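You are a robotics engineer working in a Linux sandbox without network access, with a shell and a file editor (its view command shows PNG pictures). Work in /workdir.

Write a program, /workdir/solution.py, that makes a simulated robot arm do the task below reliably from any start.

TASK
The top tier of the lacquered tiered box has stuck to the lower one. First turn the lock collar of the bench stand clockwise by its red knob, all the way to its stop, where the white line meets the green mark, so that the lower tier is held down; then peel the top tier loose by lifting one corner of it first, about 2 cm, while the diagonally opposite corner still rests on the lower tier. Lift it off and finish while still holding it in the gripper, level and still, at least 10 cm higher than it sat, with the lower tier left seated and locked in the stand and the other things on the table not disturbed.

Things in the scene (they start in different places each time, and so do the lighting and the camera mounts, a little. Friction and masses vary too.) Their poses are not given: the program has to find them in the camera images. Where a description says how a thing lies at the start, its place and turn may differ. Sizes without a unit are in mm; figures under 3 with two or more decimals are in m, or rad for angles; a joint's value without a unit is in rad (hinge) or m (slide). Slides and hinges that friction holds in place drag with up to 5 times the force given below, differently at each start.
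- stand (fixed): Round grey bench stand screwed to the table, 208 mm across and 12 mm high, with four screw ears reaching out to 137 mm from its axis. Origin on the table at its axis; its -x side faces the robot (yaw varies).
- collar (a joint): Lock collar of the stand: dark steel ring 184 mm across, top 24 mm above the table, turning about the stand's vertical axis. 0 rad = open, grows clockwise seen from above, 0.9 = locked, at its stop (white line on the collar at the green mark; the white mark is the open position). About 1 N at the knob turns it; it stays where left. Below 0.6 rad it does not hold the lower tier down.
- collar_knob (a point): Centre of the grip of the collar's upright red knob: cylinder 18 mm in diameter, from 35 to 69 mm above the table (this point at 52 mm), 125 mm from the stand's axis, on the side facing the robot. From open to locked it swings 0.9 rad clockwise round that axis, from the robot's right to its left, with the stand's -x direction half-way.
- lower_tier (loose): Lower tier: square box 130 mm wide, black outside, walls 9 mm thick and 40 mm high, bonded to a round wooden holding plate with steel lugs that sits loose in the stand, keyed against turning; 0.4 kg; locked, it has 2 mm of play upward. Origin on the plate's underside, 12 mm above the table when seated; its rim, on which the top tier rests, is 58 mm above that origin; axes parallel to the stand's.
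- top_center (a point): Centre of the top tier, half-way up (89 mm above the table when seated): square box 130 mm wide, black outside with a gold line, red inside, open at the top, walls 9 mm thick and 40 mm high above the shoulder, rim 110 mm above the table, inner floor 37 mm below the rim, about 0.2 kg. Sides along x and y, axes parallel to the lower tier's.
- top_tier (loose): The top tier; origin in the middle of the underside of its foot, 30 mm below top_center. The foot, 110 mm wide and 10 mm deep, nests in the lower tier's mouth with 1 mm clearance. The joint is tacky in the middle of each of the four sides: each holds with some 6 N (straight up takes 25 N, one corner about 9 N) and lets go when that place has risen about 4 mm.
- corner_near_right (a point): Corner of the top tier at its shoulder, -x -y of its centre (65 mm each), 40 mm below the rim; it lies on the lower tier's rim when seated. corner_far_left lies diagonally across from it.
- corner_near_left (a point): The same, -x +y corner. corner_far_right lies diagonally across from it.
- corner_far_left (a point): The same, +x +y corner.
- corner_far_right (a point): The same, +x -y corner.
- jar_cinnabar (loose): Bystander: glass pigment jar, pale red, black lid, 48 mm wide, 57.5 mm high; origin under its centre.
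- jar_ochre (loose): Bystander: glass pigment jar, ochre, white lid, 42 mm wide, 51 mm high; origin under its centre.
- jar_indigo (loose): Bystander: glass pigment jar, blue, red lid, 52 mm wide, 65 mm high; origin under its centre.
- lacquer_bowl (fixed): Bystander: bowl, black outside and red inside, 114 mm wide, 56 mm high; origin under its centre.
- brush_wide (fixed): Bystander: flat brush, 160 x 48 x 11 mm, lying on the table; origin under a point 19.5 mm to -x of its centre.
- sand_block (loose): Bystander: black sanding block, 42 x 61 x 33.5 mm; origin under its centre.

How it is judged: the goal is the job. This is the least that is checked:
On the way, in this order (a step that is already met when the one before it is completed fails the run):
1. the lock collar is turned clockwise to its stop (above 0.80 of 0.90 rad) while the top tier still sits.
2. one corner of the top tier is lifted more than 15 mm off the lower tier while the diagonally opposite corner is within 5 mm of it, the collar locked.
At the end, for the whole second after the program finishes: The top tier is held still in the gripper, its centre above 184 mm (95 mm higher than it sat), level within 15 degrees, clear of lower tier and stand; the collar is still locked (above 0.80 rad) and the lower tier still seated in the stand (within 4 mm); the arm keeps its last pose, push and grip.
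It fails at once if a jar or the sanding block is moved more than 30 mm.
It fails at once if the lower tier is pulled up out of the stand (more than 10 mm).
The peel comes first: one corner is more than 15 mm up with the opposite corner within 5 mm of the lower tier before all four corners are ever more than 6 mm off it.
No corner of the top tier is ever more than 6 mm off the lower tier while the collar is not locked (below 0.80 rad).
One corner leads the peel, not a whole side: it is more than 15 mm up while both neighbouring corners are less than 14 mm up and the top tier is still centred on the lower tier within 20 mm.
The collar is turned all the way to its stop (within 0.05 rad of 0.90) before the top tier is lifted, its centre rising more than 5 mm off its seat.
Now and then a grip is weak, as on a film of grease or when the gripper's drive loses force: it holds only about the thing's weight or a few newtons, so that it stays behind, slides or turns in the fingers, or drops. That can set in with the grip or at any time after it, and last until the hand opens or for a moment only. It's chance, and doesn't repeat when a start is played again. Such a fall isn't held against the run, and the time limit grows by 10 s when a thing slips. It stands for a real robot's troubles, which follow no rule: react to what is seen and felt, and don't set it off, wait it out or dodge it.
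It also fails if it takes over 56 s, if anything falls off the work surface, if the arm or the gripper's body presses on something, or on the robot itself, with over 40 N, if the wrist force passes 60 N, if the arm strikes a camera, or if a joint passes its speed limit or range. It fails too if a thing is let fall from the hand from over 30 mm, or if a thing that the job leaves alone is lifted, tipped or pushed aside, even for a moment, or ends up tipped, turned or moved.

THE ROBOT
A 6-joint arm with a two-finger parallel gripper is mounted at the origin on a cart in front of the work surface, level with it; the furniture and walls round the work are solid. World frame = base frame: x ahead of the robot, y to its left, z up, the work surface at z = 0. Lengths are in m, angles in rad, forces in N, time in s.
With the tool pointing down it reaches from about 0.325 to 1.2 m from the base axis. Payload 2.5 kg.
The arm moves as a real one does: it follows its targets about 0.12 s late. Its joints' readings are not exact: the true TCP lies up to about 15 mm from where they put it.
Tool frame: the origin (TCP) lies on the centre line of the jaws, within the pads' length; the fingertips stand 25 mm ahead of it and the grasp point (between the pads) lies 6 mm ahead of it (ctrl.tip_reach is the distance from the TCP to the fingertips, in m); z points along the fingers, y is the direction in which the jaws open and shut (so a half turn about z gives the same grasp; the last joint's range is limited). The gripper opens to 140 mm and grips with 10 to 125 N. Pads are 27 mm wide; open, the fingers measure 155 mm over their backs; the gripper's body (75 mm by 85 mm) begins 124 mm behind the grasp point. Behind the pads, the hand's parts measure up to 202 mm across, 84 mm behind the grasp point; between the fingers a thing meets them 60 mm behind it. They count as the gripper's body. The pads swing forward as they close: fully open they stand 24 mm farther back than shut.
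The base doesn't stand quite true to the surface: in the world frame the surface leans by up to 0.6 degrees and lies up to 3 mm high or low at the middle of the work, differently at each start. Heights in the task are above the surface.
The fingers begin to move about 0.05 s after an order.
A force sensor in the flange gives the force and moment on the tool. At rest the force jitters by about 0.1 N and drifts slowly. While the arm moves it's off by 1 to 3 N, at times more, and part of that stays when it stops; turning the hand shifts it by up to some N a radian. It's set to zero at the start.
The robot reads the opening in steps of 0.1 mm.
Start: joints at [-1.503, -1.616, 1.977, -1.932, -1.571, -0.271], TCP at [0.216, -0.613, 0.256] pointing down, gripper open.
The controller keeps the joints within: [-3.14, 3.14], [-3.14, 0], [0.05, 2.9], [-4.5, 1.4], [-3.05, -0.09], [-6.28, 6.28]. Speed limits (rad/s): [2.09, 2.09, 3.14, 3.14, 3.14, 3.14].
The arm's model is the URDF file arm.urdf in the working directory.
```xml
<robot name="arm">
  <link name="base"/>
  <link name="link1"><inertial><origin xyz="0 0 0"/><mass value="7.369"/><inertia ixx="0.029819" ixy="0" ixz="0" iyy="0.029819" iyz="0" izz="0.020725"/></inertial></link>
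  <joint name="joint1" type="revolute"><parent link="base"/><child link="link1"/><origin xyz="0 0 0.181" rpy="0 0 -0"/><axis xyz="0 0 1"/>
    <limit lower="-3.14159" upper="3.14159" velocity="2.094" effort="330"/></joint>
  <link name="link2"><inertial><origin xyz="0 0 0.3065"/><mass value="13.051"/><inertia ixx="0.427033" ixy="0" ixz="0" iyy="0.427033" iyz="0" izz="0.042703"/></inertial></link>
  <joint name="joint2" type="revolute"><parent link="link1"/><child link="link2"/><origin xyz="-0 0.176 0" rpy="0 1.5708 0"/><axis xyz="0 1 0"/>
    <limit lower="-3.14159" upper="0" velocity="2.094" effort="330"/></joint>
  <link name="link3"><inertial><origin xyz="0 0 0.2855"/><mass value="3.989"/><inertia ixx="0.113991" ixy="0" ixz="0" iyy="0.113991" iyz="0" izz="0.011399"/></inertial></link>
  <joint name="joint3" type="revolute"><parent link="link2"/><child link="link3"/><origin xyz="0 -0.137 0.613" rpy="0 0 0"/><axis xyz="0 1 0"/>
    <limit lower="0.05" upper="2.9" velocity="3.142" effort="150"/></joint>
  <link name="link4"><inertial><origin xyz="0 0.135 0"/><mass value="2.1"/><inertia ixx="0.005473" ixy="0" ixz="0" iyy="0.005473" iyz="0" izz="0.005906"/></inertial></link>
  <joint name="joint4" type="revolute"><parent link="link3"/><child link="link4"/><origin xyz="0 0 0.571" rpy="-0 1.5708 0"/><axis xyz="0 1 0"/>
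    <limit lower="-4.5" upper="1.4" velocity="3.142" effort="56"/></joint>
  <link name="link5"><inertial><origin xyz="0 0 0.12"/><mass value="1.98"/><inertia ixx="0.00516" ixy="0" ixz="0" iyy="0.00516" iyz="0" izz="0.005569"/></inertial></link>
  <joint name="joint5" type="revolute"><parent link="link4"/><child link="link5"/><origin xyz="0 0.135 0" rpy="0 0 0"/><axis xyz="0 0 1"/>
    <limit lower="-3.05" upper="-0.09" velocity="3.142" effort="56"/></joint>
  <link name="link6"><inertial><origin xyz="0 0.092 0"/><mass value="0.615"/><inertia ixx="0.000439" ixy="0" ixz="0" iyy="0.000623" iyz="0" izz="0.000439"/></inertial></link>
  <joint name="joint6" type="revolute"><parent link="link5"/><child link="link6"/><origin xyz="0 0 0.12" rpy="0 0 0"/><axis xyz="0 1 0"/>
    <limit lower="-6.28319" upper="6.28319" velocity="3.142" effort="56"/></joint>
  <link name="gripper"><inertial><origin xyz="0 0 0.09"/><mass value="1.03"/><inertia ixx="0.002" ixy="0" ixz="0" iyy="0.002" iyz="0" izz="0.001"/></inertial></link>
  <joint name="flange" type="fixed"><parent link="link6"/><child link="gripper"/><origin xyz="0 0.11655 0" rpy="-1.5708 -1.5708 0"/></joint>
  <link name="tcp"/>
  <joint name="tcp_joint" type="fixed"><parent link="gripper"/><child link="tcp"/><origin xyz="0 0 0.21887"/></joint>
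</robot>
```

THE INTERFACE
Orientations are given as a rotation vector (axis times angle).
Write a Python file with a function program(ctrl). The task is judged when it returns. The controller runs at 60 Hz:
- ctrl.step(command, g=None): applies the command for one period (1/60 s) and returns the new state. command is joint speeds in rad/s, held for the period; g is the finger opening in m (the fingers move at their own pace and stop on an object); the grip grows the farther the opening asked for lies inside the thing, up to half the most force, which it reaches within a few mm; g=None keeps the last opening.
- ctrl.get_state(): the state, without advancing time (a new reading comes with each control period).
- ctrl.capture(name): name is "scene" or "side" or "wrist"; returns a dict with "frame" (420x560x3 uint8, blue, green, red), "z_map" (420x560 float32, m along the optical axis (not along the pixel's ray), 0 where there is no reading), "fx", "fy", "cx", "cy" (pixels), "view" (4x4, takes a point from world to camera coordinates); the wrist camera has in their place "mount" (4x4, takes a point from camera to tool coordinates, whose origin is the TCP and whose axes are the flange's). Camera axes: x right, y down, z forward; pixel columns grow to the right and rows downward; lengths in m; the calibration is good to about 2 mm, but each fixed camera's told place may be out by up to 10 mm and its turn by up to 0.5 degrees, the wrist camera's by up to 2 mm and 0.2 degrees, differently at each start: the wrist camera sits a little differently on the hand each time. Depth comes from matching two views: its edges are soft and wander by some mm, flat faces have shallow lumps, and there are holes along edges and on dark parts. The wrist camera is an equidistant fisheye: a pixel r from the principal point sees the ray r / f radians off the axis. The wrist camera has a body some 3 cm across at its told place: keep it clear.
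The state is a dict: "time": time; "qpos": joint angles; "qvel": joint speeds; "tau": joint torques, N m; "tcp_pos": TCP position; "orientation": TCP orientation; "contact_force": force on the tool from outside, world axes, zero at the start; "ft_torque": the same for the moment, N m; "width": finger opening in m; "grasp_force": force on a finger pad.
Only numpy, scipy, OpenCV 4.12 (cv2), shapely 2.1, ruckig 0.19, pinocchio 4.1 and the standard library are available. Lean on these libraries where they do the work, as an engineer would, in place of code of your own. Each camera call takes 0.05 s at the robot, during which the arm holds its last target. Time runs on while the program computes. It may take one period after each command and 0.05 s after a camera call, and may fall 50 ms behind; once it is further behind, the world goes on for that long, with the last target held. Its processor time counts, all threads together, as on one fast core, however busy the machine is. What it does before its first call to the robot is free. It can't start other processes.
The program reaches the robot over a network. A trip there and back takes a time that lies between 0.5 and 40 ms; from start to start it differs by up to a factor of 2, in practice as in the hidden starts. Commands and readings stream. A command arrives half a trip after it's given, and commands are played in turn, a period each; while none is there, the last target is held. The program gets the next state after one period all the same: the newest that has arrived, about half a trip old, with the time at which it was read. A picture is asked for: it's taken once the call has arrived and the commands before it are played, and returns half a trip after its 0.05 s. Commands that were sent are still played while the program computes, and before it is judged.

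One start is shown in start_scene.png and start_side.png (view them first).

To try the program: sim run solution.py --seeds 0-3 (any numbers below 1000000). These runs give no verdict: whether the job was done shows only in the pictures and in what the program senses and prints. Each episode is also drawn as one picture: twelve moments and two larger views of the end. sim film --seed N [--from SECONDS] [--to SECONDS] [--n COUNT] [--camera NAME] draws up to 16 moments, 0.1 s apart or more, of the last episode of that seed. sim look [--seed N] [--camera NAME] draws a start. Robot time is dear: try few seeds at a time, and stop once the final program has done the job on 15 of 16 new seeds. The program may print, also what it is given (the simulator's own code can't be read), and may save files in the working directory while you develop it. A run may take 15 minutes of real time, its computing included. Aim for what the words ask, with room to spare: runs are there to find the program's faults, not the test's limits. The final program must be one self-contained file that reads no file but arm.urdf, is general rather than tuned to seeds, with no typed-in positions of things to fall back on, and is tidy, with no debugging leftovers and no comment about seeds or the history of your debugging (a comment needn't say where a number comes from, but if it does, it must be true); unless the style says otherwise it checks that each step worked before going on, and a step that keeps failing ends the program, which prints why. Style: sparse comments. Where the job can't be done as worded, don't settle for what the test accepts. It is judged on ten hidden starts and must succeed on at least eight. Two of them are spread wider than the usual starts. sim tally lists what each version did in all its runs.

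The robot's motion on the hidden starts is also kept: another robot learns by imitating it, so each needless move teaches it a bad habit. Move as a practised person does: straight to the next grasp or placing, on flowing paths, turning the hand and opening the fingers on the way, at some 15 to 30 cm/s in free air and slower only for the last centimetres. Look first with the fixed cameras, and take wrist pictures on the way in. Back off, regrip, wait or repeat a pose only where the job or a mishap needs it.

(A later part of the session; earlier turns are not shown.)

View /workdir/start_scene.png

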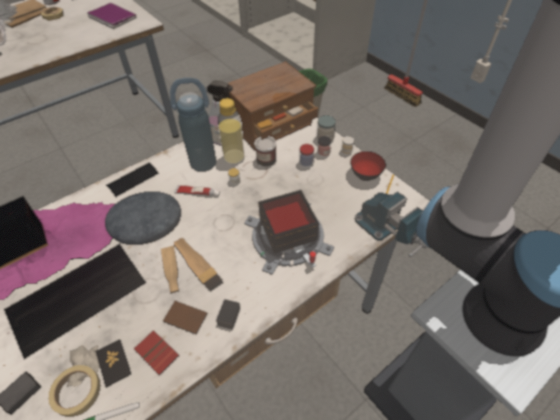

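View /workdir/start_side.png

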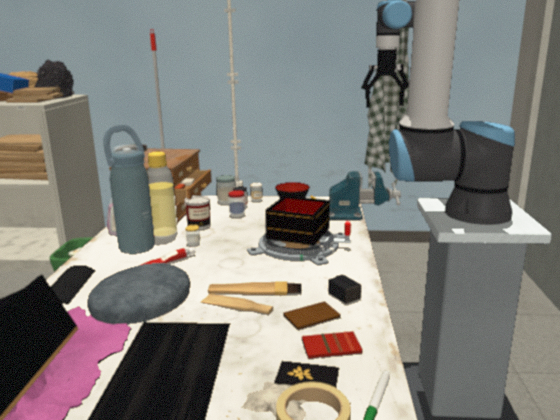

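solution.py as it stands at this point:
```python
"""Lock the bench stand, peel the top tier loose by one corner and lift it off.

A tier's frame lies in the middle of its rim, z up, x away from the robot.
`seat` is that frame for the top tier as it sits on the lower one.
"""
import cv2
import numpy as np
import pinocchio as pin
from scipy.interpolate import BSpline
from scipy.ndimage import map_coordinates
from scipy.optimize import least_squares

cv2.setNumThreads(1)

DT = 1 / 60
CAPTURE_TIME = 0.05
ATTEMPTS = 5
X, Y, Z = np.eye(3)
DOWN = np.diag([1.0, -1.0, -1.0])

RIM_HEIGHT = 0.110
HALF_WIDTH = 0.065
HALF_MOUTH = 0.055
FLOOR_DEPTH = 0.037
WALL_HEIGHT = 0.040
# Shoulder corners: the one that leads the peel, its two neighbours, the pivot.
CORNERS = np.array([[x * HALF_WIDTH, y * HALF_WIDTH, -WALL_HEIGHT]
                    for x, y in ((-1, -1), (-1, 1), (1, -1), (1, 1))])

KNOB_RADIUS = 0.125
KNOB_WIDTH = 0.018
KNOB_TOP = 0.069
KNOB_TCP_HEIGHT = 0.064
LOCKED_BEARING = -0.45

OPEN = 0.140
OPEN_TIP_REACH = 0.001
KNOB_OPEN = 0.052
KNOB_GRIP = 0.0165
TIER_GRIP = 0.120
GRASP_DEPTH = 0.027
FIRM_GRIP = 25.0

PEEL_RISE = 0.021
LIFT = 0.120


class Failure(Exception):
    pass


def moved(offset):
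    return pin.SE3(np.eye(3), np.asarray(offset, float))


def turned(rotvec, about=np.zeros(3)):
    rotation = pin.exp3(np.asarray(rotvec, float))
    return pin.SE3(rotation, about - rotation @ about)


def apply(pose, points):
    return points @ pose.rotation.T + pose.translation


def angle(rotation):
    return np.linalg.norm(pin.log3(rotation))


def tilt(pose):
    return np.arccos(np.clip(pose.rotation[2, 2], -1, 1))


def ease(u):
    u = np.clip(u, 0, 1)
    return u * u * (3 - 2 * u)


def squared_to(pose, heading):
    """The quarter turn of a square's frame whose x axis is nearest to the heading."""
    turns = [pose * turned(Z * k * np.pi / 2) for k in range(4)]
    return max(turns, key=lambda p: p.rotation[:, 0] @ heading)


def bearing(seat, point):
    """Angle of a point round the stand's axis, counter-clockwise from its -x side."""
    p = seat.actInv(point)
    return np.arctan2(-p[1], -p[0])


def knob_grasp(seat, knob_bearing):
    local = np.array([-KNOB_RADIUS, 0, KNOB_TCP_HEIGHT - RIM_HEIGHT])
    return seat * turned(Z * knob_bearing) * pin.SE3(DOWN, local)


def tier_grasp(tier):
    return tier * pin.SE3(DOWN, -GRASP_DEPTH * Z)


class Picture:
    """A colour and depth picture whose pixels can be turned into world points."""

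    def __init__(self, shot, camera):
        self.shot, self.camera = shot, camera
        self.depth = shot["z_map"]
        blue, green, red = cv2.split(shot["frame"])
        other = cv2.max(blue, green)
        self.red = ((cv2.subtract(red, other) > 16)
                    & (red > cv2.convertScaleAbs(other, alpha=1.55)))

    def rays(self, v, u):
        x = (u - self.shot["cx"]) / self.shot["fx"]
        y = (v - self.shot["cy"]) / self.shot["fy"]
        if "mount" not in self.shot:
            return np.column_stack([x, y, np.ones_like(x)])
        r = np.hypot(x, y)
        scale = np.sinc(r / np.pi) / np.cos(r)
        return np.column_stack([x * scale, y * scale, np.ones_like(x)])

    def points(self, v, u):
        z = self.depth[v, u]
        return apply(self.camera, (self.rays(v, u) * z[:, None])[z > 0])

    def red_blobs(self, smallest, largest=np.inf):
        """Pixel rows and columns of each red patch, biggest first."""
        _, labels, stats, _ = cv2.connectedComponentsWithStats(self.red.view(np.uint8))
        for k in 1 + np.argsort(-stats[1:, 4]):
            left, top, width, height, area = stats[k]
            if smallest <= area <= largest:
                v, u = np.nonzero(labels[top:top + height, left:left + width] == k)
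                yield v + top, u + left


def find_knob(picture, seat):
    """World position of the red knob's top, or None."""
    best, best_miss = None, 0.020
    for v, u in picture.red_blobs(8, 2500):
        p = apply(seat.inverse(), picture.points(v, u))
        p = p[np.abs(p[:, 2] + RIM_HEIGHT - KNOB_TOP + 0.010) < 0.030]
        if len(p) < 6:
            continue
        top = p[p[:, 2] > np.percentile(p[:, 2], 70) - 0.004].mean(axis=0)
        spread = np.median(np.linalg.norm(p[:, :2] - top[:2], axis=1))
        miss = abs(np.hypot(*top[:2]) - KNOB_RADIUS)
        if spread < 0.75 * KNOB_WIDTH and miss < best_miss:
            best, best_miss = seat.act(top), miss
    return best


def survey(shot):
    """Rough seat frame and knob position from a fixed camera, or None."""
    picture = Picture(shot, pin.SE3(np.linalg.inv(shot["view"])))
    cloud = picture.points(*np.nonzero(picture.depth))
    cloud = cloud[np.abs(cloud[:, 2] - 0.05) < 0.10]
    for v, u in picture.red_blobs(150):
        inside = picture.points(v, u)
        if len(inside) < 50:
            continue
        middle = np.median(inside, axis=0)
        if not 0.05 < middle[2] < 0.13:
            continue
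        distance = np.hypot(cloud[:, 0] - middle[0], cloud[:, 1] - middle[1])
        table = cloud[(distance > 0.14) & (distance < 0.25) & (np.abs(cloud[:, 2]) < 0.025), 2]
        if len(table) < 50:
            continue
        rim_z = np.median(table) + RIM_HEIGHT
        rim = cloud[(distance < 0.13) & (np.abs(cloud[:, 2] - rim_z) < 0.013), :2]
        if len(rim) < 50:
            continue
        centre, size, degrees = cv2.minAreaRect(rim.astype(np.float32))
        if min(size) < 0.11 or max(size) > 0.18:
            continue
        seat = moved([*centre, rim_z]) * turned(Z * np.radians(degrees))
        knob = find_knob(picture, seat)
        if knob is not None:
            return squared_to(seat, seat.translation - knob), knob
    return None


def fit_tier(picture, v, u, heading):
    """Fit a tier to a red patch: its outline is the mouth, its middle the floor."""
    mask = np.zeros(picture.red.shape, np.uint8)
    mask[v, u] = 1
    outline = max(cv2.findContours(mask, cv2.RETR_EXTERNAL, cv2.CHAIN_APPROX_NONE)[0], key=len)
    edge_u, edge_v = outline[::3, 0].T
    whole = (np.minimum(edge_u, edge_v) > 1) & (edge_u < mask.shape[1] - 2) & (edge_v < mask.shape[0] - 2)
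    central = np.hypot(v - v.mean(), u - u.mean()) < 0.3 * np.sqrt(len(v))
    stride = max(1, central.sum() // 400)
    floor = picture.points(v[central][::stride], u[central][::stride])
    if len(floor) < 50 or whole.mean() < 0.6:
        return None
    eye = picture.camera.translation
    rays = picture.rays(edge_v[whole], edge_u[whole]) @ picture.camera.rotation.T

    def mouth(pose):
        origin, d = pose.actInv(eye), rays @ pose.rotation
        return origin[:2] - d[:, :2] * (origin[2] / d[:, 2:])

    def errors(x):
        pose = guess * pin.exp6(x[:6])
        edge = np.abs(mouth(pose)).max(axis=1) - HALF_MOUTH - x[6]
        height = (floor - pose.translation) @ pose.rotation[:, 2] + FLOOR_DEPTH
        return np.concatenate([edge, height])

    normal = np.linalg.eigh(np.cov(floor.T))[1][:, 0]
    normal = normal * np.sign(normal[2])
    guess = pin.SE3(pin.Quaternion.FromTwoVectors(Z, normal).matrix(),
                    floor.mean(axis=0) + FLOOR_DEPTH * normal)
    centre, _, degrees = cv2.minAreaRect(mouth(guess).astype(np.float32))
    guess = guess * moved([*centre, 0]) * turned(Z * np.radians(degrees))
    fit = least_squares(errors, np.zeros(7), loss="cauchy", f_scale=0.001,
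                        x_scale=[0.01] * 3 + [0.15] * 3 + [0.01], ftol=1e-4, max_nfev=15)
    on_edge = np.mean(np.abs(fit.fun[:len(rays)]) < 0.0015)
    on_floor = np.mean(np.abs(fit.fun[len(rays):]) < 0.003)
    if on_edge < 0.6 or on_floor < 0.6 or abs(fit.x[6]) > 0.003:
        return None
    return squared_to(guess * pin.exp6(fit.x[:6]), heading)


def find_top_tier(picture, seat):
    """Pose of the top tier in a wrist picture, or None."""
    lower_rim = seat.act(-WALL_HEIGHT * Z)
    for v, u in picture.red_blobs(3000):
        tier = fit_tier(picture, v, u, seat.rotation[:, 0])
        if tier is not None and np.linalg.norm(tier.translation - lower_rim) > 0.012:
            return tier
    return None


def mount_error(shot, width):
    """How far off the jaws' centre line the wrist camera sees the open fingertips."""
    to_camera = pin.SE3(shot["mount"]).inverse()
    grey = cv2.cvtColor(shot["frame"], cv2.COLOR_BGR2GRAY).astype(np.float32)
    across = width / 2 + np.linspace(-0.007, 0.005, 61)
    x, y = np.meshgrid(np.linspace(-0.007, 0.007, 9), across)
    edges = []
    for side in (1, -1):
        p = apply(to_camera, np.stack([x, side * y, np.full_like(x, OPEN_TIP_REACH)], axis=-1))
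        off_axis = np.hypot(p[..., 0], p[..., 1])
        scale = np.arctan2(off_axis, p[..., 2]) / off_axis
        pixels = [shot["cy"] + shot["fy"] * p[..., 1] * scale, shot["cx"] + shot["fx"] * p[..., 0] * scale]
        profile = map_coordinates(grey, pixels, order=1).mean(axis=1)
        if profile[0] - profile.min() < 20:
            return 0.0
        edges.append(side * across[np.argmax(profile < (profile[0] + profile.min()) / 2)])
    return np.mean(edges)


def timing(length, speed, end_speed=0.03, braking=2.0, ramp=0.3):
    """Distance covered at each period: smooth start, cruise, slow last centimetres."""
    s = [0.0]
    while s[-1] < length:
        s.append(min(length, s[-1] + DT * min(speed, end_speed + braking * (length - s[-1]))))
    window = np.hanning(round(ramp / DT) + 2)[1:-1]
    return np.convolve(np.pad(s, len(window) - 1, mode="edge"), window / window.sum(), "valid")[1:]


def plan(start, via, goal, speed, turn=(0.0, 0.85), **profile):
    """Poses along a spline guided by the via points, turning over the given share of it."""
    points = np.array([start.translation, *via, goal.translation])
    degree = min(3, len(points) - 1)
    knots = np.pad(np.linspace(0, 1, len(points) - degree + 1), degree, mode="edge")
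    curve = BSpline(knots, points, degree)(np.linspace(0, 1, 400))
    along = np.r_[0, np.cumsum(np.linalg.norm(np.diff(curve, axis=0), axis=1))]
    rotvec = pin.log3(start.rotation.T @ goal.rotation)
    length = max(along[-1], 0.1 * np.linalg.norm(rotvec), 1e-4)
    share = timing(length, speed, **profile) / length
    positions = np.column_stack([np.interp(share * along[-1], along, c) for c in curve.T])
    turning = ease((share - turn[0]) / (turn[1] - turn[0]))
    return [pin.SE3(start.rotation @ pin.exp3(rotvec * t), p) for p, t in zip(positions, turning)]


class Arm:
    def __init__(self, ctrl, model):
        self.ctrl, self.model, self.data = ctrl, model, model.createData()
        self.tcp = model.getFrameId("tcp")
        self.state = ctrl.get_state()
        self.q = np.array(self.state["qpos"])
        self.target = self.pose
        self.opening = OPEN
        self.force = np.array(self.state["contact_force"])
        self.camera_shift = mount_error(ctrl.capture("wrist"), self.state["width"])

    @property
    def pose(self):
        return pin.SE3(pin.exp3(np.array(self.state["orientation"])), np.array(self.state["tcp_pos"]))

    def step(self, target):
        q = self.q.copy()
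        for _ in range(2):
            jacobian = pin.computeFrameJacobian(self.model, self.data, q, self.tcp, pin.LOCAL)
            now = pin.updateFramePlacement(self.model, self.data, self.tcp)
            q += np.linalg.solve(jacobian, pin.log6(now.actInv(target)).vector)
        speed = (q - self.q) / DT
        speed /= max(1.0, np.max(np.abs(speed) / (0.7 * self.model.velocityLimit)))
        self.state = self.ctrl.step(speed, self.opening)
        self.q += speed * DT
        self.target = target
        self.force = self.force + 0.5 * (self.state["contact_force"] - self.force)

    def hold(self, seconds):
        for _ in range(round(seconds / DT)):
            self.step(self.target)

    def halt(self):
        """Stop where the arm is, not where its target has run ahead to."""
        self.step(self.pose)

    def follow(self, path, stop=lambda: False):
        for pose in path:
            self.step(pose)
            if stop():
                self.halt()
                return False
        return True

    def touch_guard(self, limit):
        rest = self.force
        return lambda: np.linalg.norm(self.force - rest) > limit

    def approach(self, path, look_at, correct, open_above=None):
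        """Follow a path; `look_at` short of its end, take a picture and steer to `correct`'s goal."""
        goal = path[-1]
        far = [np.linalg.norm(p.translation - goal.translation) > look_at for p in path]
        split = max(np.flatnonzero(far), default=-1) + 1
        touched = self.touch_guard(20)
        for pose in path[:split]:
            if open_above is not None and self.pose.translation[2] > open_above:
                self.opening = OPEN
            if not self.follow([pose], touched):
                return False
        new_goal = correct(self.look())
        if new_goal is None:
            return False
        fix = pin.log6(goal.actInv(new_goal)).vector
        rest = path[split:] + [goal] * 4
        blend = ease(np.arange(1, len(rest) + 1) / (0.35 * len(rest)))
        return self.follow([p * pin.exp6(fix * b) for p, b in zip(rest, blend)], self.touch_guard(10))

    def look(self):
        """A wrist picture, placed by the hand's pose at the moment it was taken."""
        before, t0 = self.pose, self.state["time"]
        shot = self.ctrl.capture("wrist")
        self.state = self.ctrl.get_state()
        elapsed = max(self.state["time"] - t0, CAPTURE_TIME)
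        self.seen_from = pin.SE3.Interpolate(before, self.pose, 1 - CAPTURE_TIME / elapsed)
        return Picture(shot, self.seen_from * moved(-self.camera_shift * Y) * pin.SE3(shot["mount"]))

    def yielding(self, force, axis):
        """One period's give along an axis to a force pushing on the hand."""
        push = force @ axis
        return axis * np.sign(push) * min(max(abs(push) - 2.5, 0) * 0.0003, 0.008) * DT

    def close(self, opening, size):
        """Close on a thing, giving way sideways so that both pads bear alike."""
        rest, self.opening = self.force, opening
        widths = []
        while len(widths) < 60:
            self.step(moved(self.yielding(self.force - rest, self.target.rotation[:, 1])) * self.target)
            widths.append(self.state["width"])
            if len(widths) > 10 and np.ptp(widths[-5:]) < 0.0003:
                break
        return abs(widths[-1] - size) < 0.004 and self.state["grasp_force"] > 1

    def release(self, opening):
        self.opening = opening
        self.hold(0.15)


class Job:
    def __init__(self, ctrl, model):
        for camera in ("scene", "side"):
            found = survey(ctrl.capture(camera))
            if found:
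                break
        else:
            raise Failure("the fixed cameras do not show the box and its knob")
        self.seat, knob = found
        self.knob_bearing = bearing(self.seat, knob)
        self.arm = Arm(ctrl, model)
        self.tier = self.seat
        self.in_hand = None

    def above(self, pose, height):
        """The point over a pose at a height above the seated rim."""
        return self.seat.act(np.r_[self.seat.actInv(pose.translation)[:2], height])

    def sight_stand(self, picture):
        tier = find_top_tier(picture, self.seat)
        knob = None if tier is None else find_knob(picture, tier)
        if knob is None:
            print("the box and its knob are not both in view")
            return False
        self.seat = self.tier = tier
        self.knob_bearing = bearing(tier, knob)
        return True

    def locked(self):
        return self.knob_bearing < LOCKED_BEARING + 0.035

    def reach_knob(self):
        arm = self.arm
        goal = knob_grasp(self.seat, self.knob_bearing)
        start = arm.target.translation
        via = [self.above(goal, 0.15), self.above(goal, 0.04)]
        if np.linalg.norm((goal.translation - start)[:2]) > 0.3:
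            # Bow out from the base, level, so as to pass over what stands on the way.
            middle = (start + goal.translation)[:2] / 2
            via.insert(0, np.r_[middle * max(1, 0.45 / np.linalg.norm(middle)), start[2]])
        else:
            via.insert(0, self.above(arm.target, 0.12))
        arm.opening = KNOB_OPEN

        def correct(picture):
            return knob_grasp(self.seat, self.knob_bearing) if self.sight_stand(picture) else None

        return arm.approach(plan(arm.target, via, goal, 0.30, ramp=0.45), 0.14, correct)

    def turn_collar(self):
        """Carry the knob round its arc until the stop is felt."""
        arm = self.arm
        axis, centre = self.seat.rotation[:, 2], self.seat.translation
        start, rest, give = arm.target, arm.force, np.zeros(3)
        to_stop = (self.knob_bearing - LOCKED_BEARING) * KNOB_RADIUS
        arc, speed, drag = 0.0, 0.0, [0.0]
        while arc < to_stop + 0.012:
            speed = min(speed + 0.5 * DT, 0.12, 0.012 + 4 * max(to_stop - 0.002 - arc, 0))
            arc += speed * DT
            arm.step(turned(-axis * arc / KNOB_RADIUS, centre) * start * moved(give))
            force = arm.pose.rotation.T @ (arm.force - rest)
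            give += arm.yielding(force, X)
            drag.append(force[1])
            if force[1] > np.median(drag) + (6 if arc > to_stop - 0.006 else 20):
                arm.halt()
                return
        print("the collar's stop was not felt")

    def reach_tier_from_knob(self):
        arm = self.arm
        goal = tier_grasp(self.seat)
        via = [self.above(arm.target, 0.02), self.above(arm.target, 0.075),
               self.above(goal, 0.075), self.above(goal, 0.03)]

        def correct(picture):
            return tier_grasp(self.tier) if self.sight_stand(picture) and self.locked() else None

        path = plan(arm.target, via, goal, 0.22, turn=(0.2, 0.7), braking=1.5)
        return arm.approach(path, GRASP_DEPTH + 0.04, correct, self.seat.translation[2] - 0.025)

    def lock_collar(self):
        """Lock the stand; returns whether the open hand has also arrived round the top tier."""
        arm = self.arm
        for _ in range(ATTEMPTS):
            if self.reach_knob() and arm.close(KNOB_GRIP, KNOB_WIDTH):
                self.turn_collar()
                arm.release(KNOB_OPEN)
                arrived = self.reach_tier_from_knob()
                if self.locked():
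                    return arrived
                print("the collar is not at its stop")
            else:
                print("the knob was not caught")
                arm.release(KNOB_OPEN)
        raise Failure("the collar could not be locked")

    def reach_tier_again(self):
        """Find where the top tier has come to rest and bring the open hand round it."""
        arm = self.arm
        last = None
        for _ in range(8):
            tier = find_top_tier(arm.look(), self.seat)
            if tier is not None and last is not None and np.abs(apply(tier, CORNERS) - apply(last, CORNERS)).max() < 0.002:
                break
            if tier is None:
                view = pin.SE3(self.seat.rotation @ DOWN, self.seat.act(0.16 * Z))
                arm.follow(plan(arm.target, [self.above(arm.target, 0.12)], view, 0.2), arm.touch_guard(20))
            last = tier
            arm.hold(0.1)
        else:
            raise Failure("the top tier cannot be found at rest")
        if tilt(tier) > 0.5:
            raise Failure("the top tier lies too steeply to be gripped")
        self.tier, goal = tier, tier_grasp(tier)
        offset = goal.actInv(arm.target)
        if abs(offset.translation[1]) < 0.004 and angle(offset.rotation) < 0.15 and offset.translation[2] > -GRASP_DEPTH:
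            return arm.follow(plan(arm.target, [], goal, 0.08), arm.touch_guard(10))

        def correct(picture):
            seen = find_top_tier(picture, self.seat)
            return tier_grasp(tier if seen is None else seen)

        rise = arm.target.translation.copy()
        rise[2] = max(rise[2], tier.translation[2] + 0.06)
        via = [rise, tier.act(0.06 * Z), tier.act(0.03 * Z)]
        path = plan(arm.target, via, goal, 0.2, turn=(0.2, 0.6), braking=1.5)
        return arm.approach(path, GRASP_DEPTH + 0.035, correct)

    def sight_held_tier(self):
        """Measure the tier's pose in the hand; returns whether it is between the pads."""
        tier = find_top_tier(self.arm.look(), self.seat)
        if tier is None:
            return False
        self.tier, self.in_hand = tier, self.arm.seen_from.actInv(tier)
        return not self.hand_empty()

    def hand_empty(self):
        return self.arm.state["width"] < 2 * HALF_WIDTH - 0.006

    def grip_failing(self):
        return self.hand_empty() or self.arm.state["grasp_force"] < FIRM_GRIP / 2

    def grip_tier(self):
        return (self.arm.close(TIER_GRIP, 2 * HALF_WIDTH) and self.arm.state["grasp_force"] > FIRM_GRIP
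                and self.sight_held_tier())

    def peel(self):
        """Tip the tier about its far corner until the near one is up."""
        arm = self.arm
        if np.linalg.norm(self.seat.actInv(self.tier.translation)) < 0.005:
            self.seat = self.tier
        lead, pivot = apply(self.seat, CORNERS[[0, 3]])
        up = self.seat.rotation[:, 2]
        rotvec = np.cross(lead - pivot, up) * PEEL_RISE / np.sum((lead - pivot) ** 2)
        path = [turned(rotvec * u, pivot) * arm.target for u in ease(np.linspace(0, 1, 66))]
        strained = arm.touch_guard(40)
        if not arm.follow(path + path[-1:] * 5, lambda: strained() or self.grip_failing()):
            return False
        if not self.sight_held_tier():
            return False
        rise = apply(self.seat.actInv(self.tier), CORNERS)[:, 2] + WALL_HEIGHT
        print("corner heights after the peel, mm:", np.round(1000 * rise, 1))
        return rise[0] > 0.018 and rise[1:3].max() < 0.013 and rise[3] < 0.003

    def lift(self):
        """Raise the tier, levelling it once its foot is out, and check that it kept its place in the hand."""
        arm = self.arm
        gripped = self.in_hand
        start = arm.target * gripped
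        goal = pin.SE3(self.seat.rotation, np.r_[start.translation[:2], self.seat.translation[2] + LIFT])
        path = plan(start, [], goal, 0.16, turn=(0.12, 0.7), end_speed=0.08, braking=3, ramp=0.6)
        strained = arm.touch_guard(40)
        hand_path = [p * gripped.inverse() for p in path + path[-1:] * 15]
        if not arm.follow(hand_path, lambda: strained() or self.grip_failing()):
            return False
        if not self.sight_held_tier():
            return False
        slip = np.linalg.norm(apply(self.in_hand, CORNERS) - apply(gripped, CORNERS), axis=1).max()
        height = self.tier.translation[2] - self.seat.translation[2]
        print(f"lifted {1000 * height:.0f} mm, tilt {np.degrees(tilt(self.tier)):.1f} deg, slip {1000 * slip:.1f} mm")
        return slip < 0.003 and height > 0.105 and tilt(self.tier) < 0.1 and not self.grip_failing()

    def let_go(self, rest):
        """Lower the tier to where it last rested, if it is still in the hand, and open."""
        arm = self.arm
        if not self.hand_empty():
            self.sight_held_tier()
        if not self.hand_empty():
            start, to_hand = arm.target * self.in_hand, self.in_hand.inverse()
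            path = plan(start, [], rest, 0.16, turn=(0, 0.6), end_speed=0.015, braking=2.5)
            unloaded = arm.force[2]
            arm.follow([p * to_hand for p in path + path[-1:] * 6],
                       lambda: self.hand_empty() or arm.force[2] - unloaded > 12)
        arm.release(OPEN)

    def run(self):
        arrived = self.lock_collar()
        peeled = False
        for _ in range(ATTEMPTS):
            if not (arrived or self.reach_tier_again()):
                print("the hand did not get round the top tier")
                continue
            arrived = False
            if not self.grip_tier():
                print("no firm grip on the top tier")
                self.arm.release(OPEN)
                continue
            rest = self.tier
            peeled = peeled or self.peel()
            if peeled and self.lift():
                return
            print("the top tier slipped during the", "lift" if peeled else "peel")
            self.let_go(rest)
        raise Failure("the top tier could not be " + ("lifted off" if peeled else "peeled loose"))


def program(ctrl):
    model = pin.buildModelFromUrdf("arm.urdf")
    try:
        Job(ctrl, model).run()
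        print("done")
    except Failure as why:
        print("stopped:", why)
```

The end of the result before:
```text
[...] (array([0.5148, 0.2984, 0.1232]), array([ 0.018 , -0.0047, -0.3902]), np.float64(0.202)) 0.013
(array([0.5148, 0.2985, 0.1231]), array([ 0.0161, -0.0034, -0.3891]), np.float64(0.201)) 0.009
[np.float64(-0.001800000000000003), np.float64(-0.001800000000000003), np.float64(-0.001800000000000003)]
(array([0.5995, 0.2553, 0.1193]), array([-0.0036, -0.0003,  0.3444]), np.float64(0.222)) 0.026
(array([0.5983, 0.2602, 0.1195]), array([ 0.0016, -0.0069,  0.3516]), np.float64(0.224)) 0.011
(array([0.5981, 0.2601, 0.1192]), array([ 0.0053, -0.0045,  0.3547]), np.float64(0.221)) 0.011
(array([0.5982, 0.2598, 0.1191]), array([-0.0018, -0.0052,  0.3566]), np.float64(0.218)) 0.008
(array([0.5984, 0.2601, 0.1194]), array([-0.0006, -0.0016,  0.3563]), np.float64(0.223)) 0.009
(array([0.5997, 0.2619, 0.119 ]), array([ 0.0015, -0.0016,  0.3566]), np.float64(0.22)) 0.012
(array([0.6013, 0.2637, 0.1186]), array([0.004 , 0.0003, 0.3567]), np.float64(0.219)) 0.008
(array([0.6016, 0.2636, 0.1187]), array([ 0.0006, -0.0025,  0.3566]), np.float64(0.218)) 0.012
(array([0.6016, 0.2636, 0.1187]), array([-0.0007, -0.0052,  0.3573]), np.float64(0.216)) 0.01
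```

```bash
cd /workdir; cat > dev/wrap.py <<'E'

_program=program
def program(ctrl):
    import pickle
    log=[];pics=[];ev=[];F={}
    class C:
        def get_state(s):return ctrl.get_state()
        def capture(s,n):
            r=ctrl.capture(n);pics.append((ctrl.get_state()['time'],n,r));return r
        def step(s,v,g=None):
            v,g=inject(ctrl.get_state(),ev,F,v,g)
            st=ctrl.step(v,g);log.append((st,np.array(v),g));return st
    def trace(name):
        f=getattr(Job,name)
        def w(self,*a):
            ev.append((name,ctrl.get_state()['time']));r=f(self,*a)
            print('  %.2f %s -> %s  kb %.3f w %.4f gf %.0f'%(ctrl.get_state()['time'],name,r,self.knob_bearing,self.arm.state['width'],self.arm.state['grasp_force']),
              (self.in_hand.translation*1e3).round(1) if self.in_hand is not None else '');return r
        setattr(Job,name,w)
    for n in 'reach_knob turn_collar reach_tier_from_knob reach_tier_again grip_tier peel lift let_go'.split():trace(n)
    try:_program(C())
    finally:
        tag=int(abs(pics[0][2]['view'][0,3])*1e6);print('  tag',tag)
        pickle.dump((log,pics,ev),open('dev/r_%d.pkl'%tag,'wb'))
def inject(s,ev,F,v,g):return v,g
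E
cat > dev/go.sh <<'E'
cd /workdir; cat solution.py dev/wrap.py $2 > dev/run.py; sim run dev/run.py --seeds $1
E
sh dev/go.sh 0-1
```

```text
seed 0: ran (7.37 s)
  peaks (forces smoothed over 0.04 s; joint_speed as a share of its limit): {'wrist_N': 9.66, 'joint_speed': 0.7}
  printed:
    the box and its knob are not both in view
      3.43 reach_knob -> False  kb 0.195 w 0.0520 gf 0 
    the knob was not caught
    the box and its knob are not both in view
      4.12 reach_knob -> False  kb 0.195 w 0.0520 gf 0 
    the knob was not caught
    the box and its knob are not both in view
      4.72 reach_knob -> False  kb 0.195 w 0.0520 gf 0 
    the knob was not caught
    the box and its knob are not both in view
      5.33 reach_knob -> False  kb 0.195 w 0.0520 gf 0 
    the knob was not caught
    the box and its knob are not both in view
      5.92 reach_knob -> False  kb 0.195 w 0.0520 gf 0 
    the knob was not caught
    stopped: the collar could not be locked
      tag 527105
seed 1: stopped at 3.54 s: the force at the wrist passed 60 N (3.54 s, 0.05 s of it while the program computed)
  peaks (forces smoothed over 0.04 s; joint_speed as a share of its limit): {'wrist_N': 89.98, 'joint_speed': 0.7}
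  printed:
    the box and its knob are not both in view
      3.17 reach_knob -> False  kb 0.175 w 0.0520 gf 0 
    the knob was not caught
      tag 566342
seed 0 drawn, picture: /workdir/pics/film_10_0.png
seed 1 drawn, picture: /workdir/pics/film_10_1.png
2 run
```

```bash
cd /workdir; cat > dev/s.py <<'E'
import sys,pickle,numpy as np,cv2
np.set_printoptions(suppress=True,precision=4,linewidth=160)
log,pics,ev=pickle.load(open('dev/r_%s.pkl'%sys.argv[1],'rb'))
a,b,k=map(float,sys.argv[2:5]);print(ev,[p[0] for p in pics])
last=None
for i,(s,v,g) in enumerate(log):
    sp=0 if last is None else np.linalg.norm(s['tcp_pos']-last['tcp_pos'])/max(s['time']-last['time'],1e-3);last=s
    if a<=s['time']<=b and i%int(k)==0:print('%.2f'%s['time'],s['tcp_pos'],'v%.3f'%sp,s['contact_force'].round(1),s['ft_torque'].round(2),'g%.4f w%.4f gf%.1f'%(g,s['width'],s['grasp_force']))
ims=[p[2]['frame'] for p in pics][:12];ims+=[ims[0]*0]*(-len(ims)%3)
cv2.imwrite('dev/a.png',np.vstack([np.hstack(ims[i:i+3]) for i in range(0,len(ims),3)]))
E
python dev/s.py 566342 0 9 6; cp dev/a.png dev/b.png; python dev/s.py 527105 2 5 8
```

View /workdir/dev/a.png

View /workdir/pics/film_10_1.png

```text
[('reach_knob', 0.15), ('reach_knob', 3.325)] [0.05, 0.15, 3.175]
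0.17 [ 0.216  -0.6131  0.2562] v0.000 [-0.   0.2 -0.1] [ 0.   -0.    0.01] g0.0520 w0.1401 gf0.0
0.27 [ 0.2165 -0.6181  0.2539] v0.115 [-0.5  0.  -0.6] [-0.03  0.15  0.  ] g0.0520 w0.1259 gf0.0
0.37 [ 0.2212 -0.634   0.2561] v0.221 [-1.7 -0.  -2.7] [ 0.45  0.11 -0.03] g0.0520 w0.1010 gf0.0
0.47 [ 0.2344 -0.6507  0.2792] v0.398 [-2.1 -0.7 -1.1] [ 0.6   0.21 -0.11] g0.0520 w0.0760 gf0.0
0.57 [ 0.2659 -0.6494  0.3217] v0.635 [-0.   0.1  3.9] [ 0.72  0.07 -0.12] g0.0520 w0.0529 gf0.0
0.67 [ 0.3136 -0.6174  0.3599] v0.713 [0.7 2.3 0.7] [ 1.32 -0.24  0.1 ] g0.0520 w0.0520 gf0.0
0.77 [ 0.3606 -0.5681  0.3828] v0.722 [3.  3.9 0.8] [ 1.64 -0.27  0.2 ] g0.0520 w0.0520 gf0.0
0.87 [ 0.4004 -0.5085  0.3961] v0.734 [ 2.3  3.8 -0.3] [ 1.82 -0.17  0.22] g0.0520 w0.0520 gf0.0
0.97 [ 0.4326 -0.4416  0.4031] v0.753 [3.1 4.7 0.1] [ 1.98 -0.    0.17] g0.0520 w0.0520 gf0.0
1.07 [ 0.4609 -0.3706  0.4066] v0.770 [-0.5  4.7 -0.4] [2.12 0.25 0.05] g0.0520 w0.0520 gf0.0
1.17 [ 0.4905 -0.2974  0.4102] v0.806 [-1.3  4.3 -2.4] [2.07 0.5  0.01] g0.0520 w0.0520 gf0.0
1.27 [ 0.5232 -0.2199  0.4158] v0.869 [1.2 5.5 0.5] [1.85 0.68 0.07] g0.0520 w0.0520 gf0.0
1.37 [ 0.5536 -0.1347  0.4225] v0.927 [3.  5.8 2.4] [1.63 0.84 0.19] g0.0520 w0.0520 gf0.0
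1.47 [ 0.5739 -0.0426  0.4295] v0.954 [ 2.8  6.9 -0.8] [1.44 1.06 0.27] g0.0520 w0.0520 gf0.0
1.57 [0.579  0.0526 0.4372] v0.952 [ 0.8  7.4 -0.2] [1.22 1.31 0.29] g0.0520 w0.0520 gf0.0
1.67 [0.5672 0.1456 0.4454] v0.929 [-1.9  9.   0.3] [0.95 1.56 0.31] g0.0520 w0.0520 gf0.0
1.77 [0.5398 0.2321 0.4542] v0.897 [-2.3  8.4  0.6] [0.65 1.76 0.3 ] g0.0520 w0.0520 gf0.0
1.87 [0.4991 0.3095 0.4632] v0.866 [-1.9  7.9  4.4] [0.33 1.89 0.29] g0.0520 w0.0520 gf0.0
1.97 [0.4478 0.377  0.4722] v0.842 [-2.6  9.6  0.9] [0.01 1.95 0.29] g0.0520 w0.0520 gf0.0
2.07 [0.3881 0.4345 0.4809] v0.827 [-3.6  7.4 -0.2] [-0.29  1.97  0.26] g0.0520 w0.0520 gf0.0
2.17 [0.3215 0.4821 0.4896] v0.819 [-2.6  7.9 -1.5] [-0.59  1.93  0.26] g0.0520 w0.0520 gf0.0
2.27 [0.2494 0.5199 0.4984] v0.817 [-3.   6.3  0.9] [-0.87  1.85  0.24] g0.0520 w0.0520 gf0.0
2.37 [0.173  0.5479 0.5078] v0.819 [-3.9  6.7  0.3] [-1.14  1.73  0.24] g0.0520 w0.0520 gf0.0
2.47 [0.0936 0.566  0.5182] v0.822 [-5.   4.6 -0.5] [-1.39  1.56  0.23] g0.0520 w0.0520 gf0.0
2.57 [0.0123 0.5738 0.5302] v0.826 [-5.1  5.4 -2.1] [-1.63  1.36  0.22] g0.0520 w0.0520 gf0.0
2.67 [-0.0695  0.5714  0.5443] v0.832 [-5.7  4.9  1.6] [-1.82  1.11  0.21] g0.0520 w0.0520 gf0.0
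2.77 [-0.1506  0.5587  0.561 ] v0.840 [-7.2  4.1  0.4] [-2.    0.85  0.2 ] g0.0520 w0.0520 gf0.0
2.87 [-0.2297  0.5363  0.5811] v0.850 [-5.5  4.5 -1.2] [-2.14  0.58  0.17] g0.0520 w0.0520 gf0.0
2.97 [-0.3061  0.5047  0.6056] v0.869 [-7.3  2.7 -1. ] [-2.26  0.27  0.14] g0.0520 w0.0520 gf0.0
3.07 [-0.3793  0.4647  0.636 ] v0.901 [-6.5  1.8 -2.3] [-2.35 -0.05  0.11] g0.0520 w0.0520 gf0.0
3.23 [-0.4743  0.3968  0.692 ] v0.523 [-1.8  1.9 -0.5] [-2.01 -0.49 -0.16] g0.0520 w0.0520 gf0.0
3.33 [-0.5196  0.356   0.7231] v0.837 [-4.2  4.6 -3.6] [-2.32 -0.76 -0.18] g0.0520 w0.0520 gf0.0
3.42 [-0.5729  0.2928  0.767 ] v0.974 [-3.1  2.7  0. ] [-2.03 -0.87  0.12] g0.0520 w0.0520 gf0.0
3.52 [-0.6177  0.2163  0.81  ] v0.973 [ 66.3  53.9 -32.9] [ -6.91 -15.09 -35.07] g0.0520 w0.0519 gf42.2
[('reach_knob', 0.1), ('reach_knob', 3.5833), ('reach_knob', 4.2667), ('reach_knob', 4.875), ('reach_knob', 5.475)] [0.05, 0.1, 3.4333, 4.1167, 4.725, 5.325, 5.925]
2.12 [0.316  0.4964 0.6025] v0.857 [-3.7 -3.9 -3.7] [-0.93  2.21  0.08] g0.0520 w0.0520 gf0.0
2.25 [0.2151 0.547  0.6291] v0.881 [-2.1 -3.7 -3.7] [-1.35  2.01  0.1 ] g0.0520 w0.0520 gf0.0
2.38 [0.1052 0.5813 0.6617] v0.914 [-3.7 -4.3 -6.4] [-1.73  1.73  0.15] g0.0520 w0.0520 gf0.0
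2.52 [-0.0106  0.5959  0.7006] v0.931 [-4.3 -4.1 -5.6] [-2.04  1.33  0.18] g0.0520 w0.0520 gf0.0
2.65 [-0.1275  0.5888  0.7452] v0.946 [-3.  -3.9 -5.2] [-2.32  0.92  0.24] g0.0520 w0.0520 gf0.0
2.78 [-0.2409  0.5599  0.7954] v0.967 [-1.3 -3.9 -7.9] [-2.5   0.44  0.24] g0.0520 w0.0520 gf0.0
2.92 [-0.3476  0.5119  0.8538] v1.002 [-1.4 -4.4 -7.2] [-2.75 -0.07  0.19] g0.0520 w0.0520 gf0.0
3.05 [-0.4398  0.4551  0.9256] v0.774 [ -6.8 -11.3  -1.8] [-2.32 -0.35  0.88] g0.0520 w0.0520 gf0.0
3.18 [-0.4825  0.4028  0.9479] v0.421 [-8.3 -5.7  2.7] [-1.27 -0.31  0.88] g0.0520 w0.0520 gf0.0
3.32 [-0.4972  0.3654  0.9436] v0.223 [-3.8 -5.4 -0.2] [-1.69 -0.63  0.29] g0.0520 w0.0520 gf0.0
3.50 [-0.5067  0.3401  0.9435] v0.081 [-4.  -2.4 -1.4] [-1.78 -0.78  0.16] g0.0520 w0.0520 gf0.0
3.63 [-0.5131  0.3286  0.9482] v0.119 [-4.8 -3.3 -0.3] [-1.48 -0.69  0.19] g0.0520 w0.0520 gf0.0
3.77 [-0.5192  0.3137  0.9513] v0.128 [-4.4 -3.6  1.2] [-1.47 -0.72  0.2 ] g0.0520 w0.0520 gf0.0
3.90 [-0.5238  0.2956  0.9512] v0.197 [-1.4 -8.  -8.3] [-2.64 -1.4   0.1 ] g0.0520 w0.0520 gf0.0
4.03 [-0.5238  0.2715  0.9383] v0.239 [-4.7 -4.8 -0.1] [-1.68 -0.96  0.23] g0.0520 w0.0520 gf0.0
4.22 [-0.5326  0.2537  0.9473] v0.081 [-1.1 -8.2 -9. ] [-2.8  -1.73  0.19] g0.0520 w0.0520 gf0.0
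4.35 [-0.5359  0.2406  0.9477] v0.108 [ -2.   -9.2 -11.1] [-2.84 -1.85  0.25] g0.0520 w0.0520 gf0.0
4.48 [-0.5395  0.2258  0.9501] v0.120 [-2.  -7.6 -9.8] [-2.75 -1.88  0.23] g0.0520 w0.0520 gf0.0
4.62 [-0.5388  0.2072  0.9431] v0.179 [-4.9 -4.5 -1.1] [-1.59 -1.18  0.17] g0.0520 w0.0520 gf0.0
4.81 [-0.5456  0.1869  0.9516] v0.113 [-2.5 -8.1 -9.4] [-2.55 -2.03  0.22] g0.0520 w0.0520 gf0.0
4.94 [-0.5499  0.1731  0.9584] v0.128 [-1.7 -7.7 -9.2] [-2.55 -2.12  0.26] g0.0520 w0.0520 gf0.0
```

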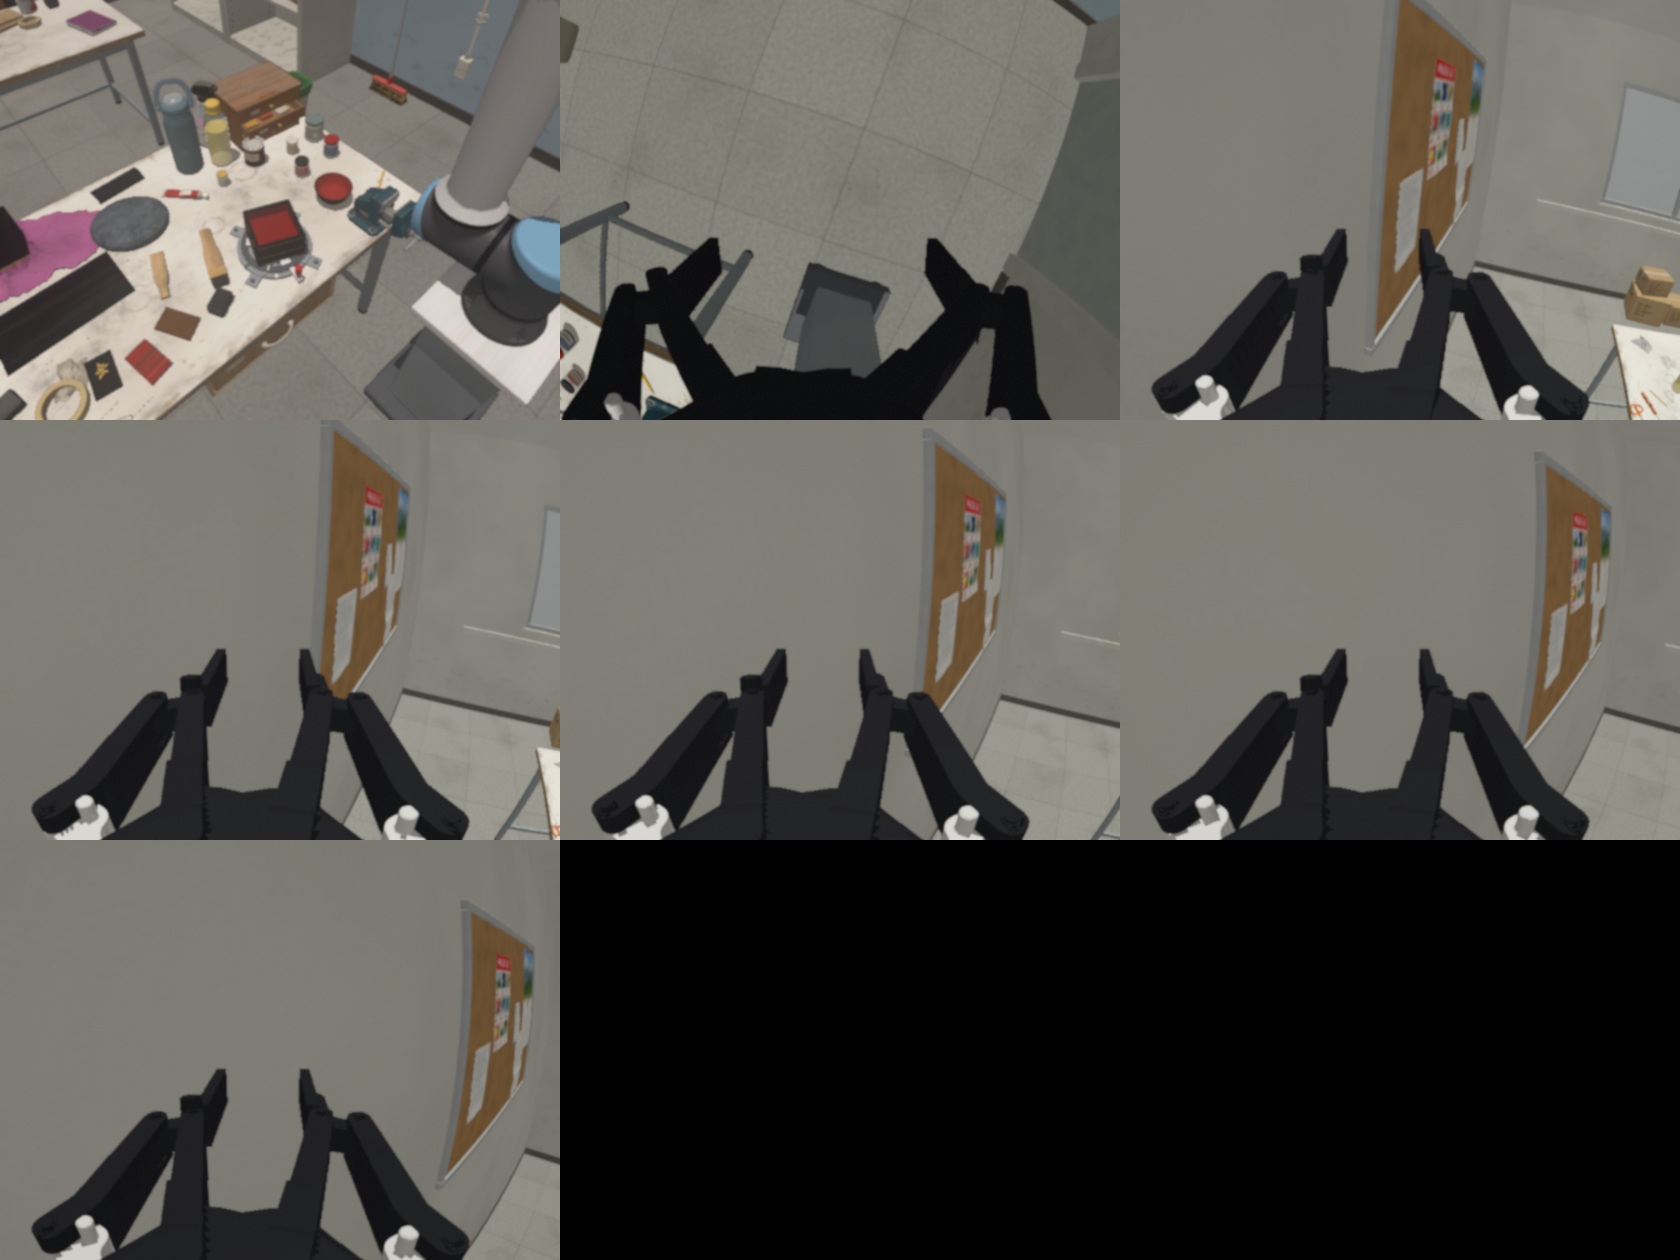

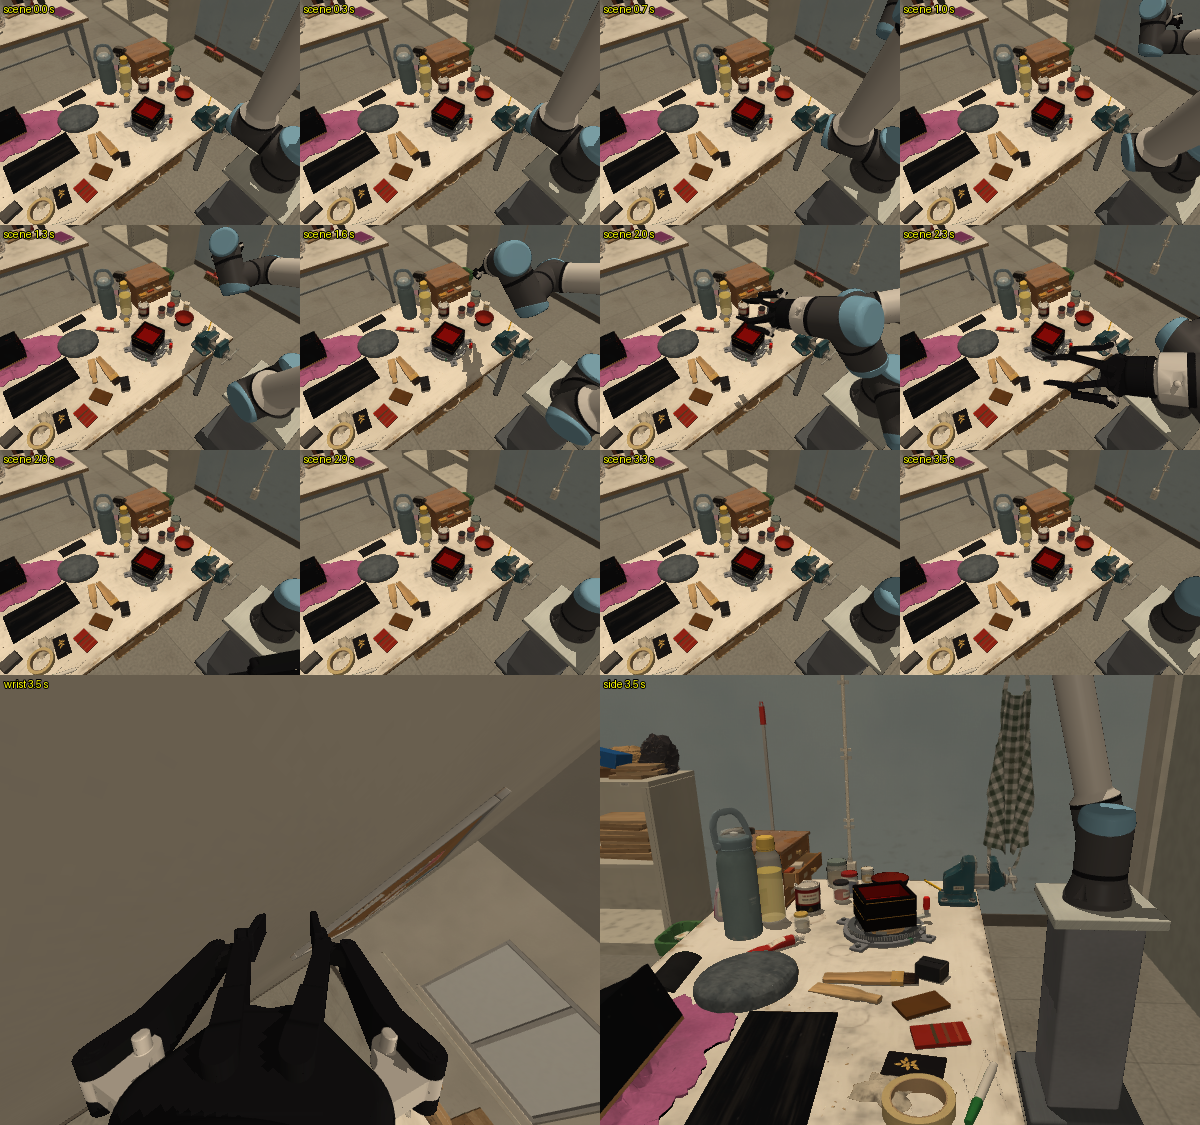

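```bash
cd /workdir; python - <<'E'
s=open('solution.py').read()
s=s.replace("""        for _ in range(2):
            jacobian = pin.computeFrameJacobian(self.model, self.data, q, self.tcp, pin.LOCAL)
            now = pin.updateFramePlacement(self.model, self.data, self.tcp)
            q += np.linalg.solve(jacobian, pin.log6(now.actInv(target)).vector)
""","""        for _ in range(2):
            pin.framesForwardKinematics(self.model, self.data, q)
            error = pin.log6(self.data.oMf[self.tcp].actInv(target)).vector
            q += np.linalg.solve(pin.computeFrameJacobian(self.model, self.data, q, self.tcp, pin.LOCAL), error)
        if np.abs(q - self.q).max() > 0.3:
            raise Failure("the arm cannot follow its path")
""")
open('solution.py','w').write(s)
E
cat > dev/mock.py <<'E'
import sys,glob,pickle;sys.path.insert(0,'.')
from solution import *
np.set_printoptions(suppress=True,precision=3,linewidth=160)
M=pin.buildModelFromUrdf('arm.urdf');D=M.createData();d=pickle.load(open('dev/g_00506e12.pkl','rb'))
class C:
    def __init__(s):s.q=d['state']['qpos'].copy();s.t=0;s.L=[]
    def capture(s,n):return d[n]
    def get_state(s):
        pin.framesForwardKinematics(M,D,s.q);T=D.oMf[M.getFrameId('tcp')]
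        return dict(d['state'],qpos=s.q.copy(),tcp_pos=T.translation.copy(),orientation=pin.log3(T.rotation),time=s.t)
    def step(s,v,g):s.q+=v*DT;s.t+=DT;st=s.get_state();s.L.append(np.r_[st['tcp_pos'],np.abs(v/M.velocityLimit).max()]);return st
for x,y,yaw in[(.5,.29,-.4),(.46,.1,0),(.48,.12,.6),(.68,.35,.6),(.68,.1,-.6),(.46,.36,-.6)]:
    c=C();j=Job(c,M);j.seat=j.tier=moved([x,y,.11])*turned(Z*yaw);j.knob_bearing=.3;j.sight_stand=lambda p:True
    def rep(n):
        L=np.array(c.L);c.L=[];B=apply(j.seat.inverse(),L[:,:3]);tip=B[:,2]-.025
        dist=np.linalg.norm(np.maximum(abs(B[:,:2])-.065,0),axis=1)
        print(n,'T',round(len(L)*DT,2),'rmin',np.hypot(L[:,0],L[:,1]).min().round(3),'js',L[:,3].max().round(2),'z over vice',L[(L[:,1]<-.1)&(L[:,1]>-.35),2].min(initial=9).round(3),'clear',dist[tip<.015].min(initial=9).round(3));return B
    j.reach_knob();rep('knob');j.turn_collar();rep('turn');j.knob_bearing=-.45;j.reach_tier_from_knob();B=rep('tier')
print(B[::6])
E
python dev/mock.py
```

```text
knob T 4.7 rmin 0.38 js 0.39 z over vice 0.254 clear 0.051
the collar's stop was not felt
turn T 2.38 rmin 0.482 js 0.38 z over vice 9.0 clear 0.042
tier T 2.45 rmin 0.575 js 0.51 z over vice 9.0 clear 0.0
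knob T 3.9 rmin 0.337 js 0.4 z over vice 0.245 clear 0.054
the collar's stop was not felt
turn T 2.38 rmin 0.346 js 0.43 z over vice 9.0 clear 0.042
tier T 2.45 rmin 0.39 js 0.47 z over vice 9.0 clear 0.0
knob T 3.82 rmin 0.387 js 0.36 z over vice 0.241 clear 0.054
the collar's stop was not felt
turn T 2.38 rmin 0.37 js 0.4 z over vice 9.0 clear 0.042
tier T 2.45 rmin 0.373 js 0.35 z over vice 9.0 clear 0.0
knob T 4.73 rmin 0.449 js 0.33 z over vice 0.254 clear 0.054
the collar's stop was not felt
turn T 2.38 rmin 0.64 js 0.37 z over vice 9.0 clear 0.042
tier T 2.45 rmin 0.653 js 0.41 z over vice 9.0 clear 0.0
knob T 4.33 rmin 0.452 js 0.33 z over vice 0.251 clear 0.053
the collar's stop was not felt
turn T 2.38 rmin 0.577 js 0.37 z over vice 9.0 clear 0.042
tier T 2.45 rmin 0.664 js 0.48 z over vice 9.0 clear 0.0
knob T 5.02 rmin 0.376 js 0.4 z over vice 0.255 clear 0.049
the collar's stop was not felt
turn T 2.38 rmin 0.523 js 0.35 z over vice 9.0 clear 0.042
tier T 2.45 rmin 0.584 js 0.5 z over vice 9.0 clear 0.0
[[-0.107  0.065 -0.046]
 [-0.107  0.065 -0.043]
 [-0.107  0.065 -0.029]
 [-0.107  0.065 -0.008]
 [-0.106  0.064  0.014]
 [-0.103  0.063  0.036]
 [-0.095  0.058  0.056]
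 [-0.079  0.048  0.067]
 [-0.06   0.037  0.071]
 [-0.042  0.025  0.071]
 [-0.025  0.015  0.067]
 [-0.012  0.007  0.059]
 [-0.005  0.003  0.046]
 [-0.002  0.001  0.033]
 [-0.001  0.     0.022]
 [-0.     0.     0.012]
 [-0.     0.     0.004]
 [-0.     0.    -0.003]
 [-0.     0.    -0.009]
 [-0.     0.    -0.015]
 [-0.     0.    -0.019]
 [-0.     0.    -0.023]
 [-0.     0.    -0.026]
 [-0.     0.    -0.027]
 [-0.     0.    -0.027]]
```

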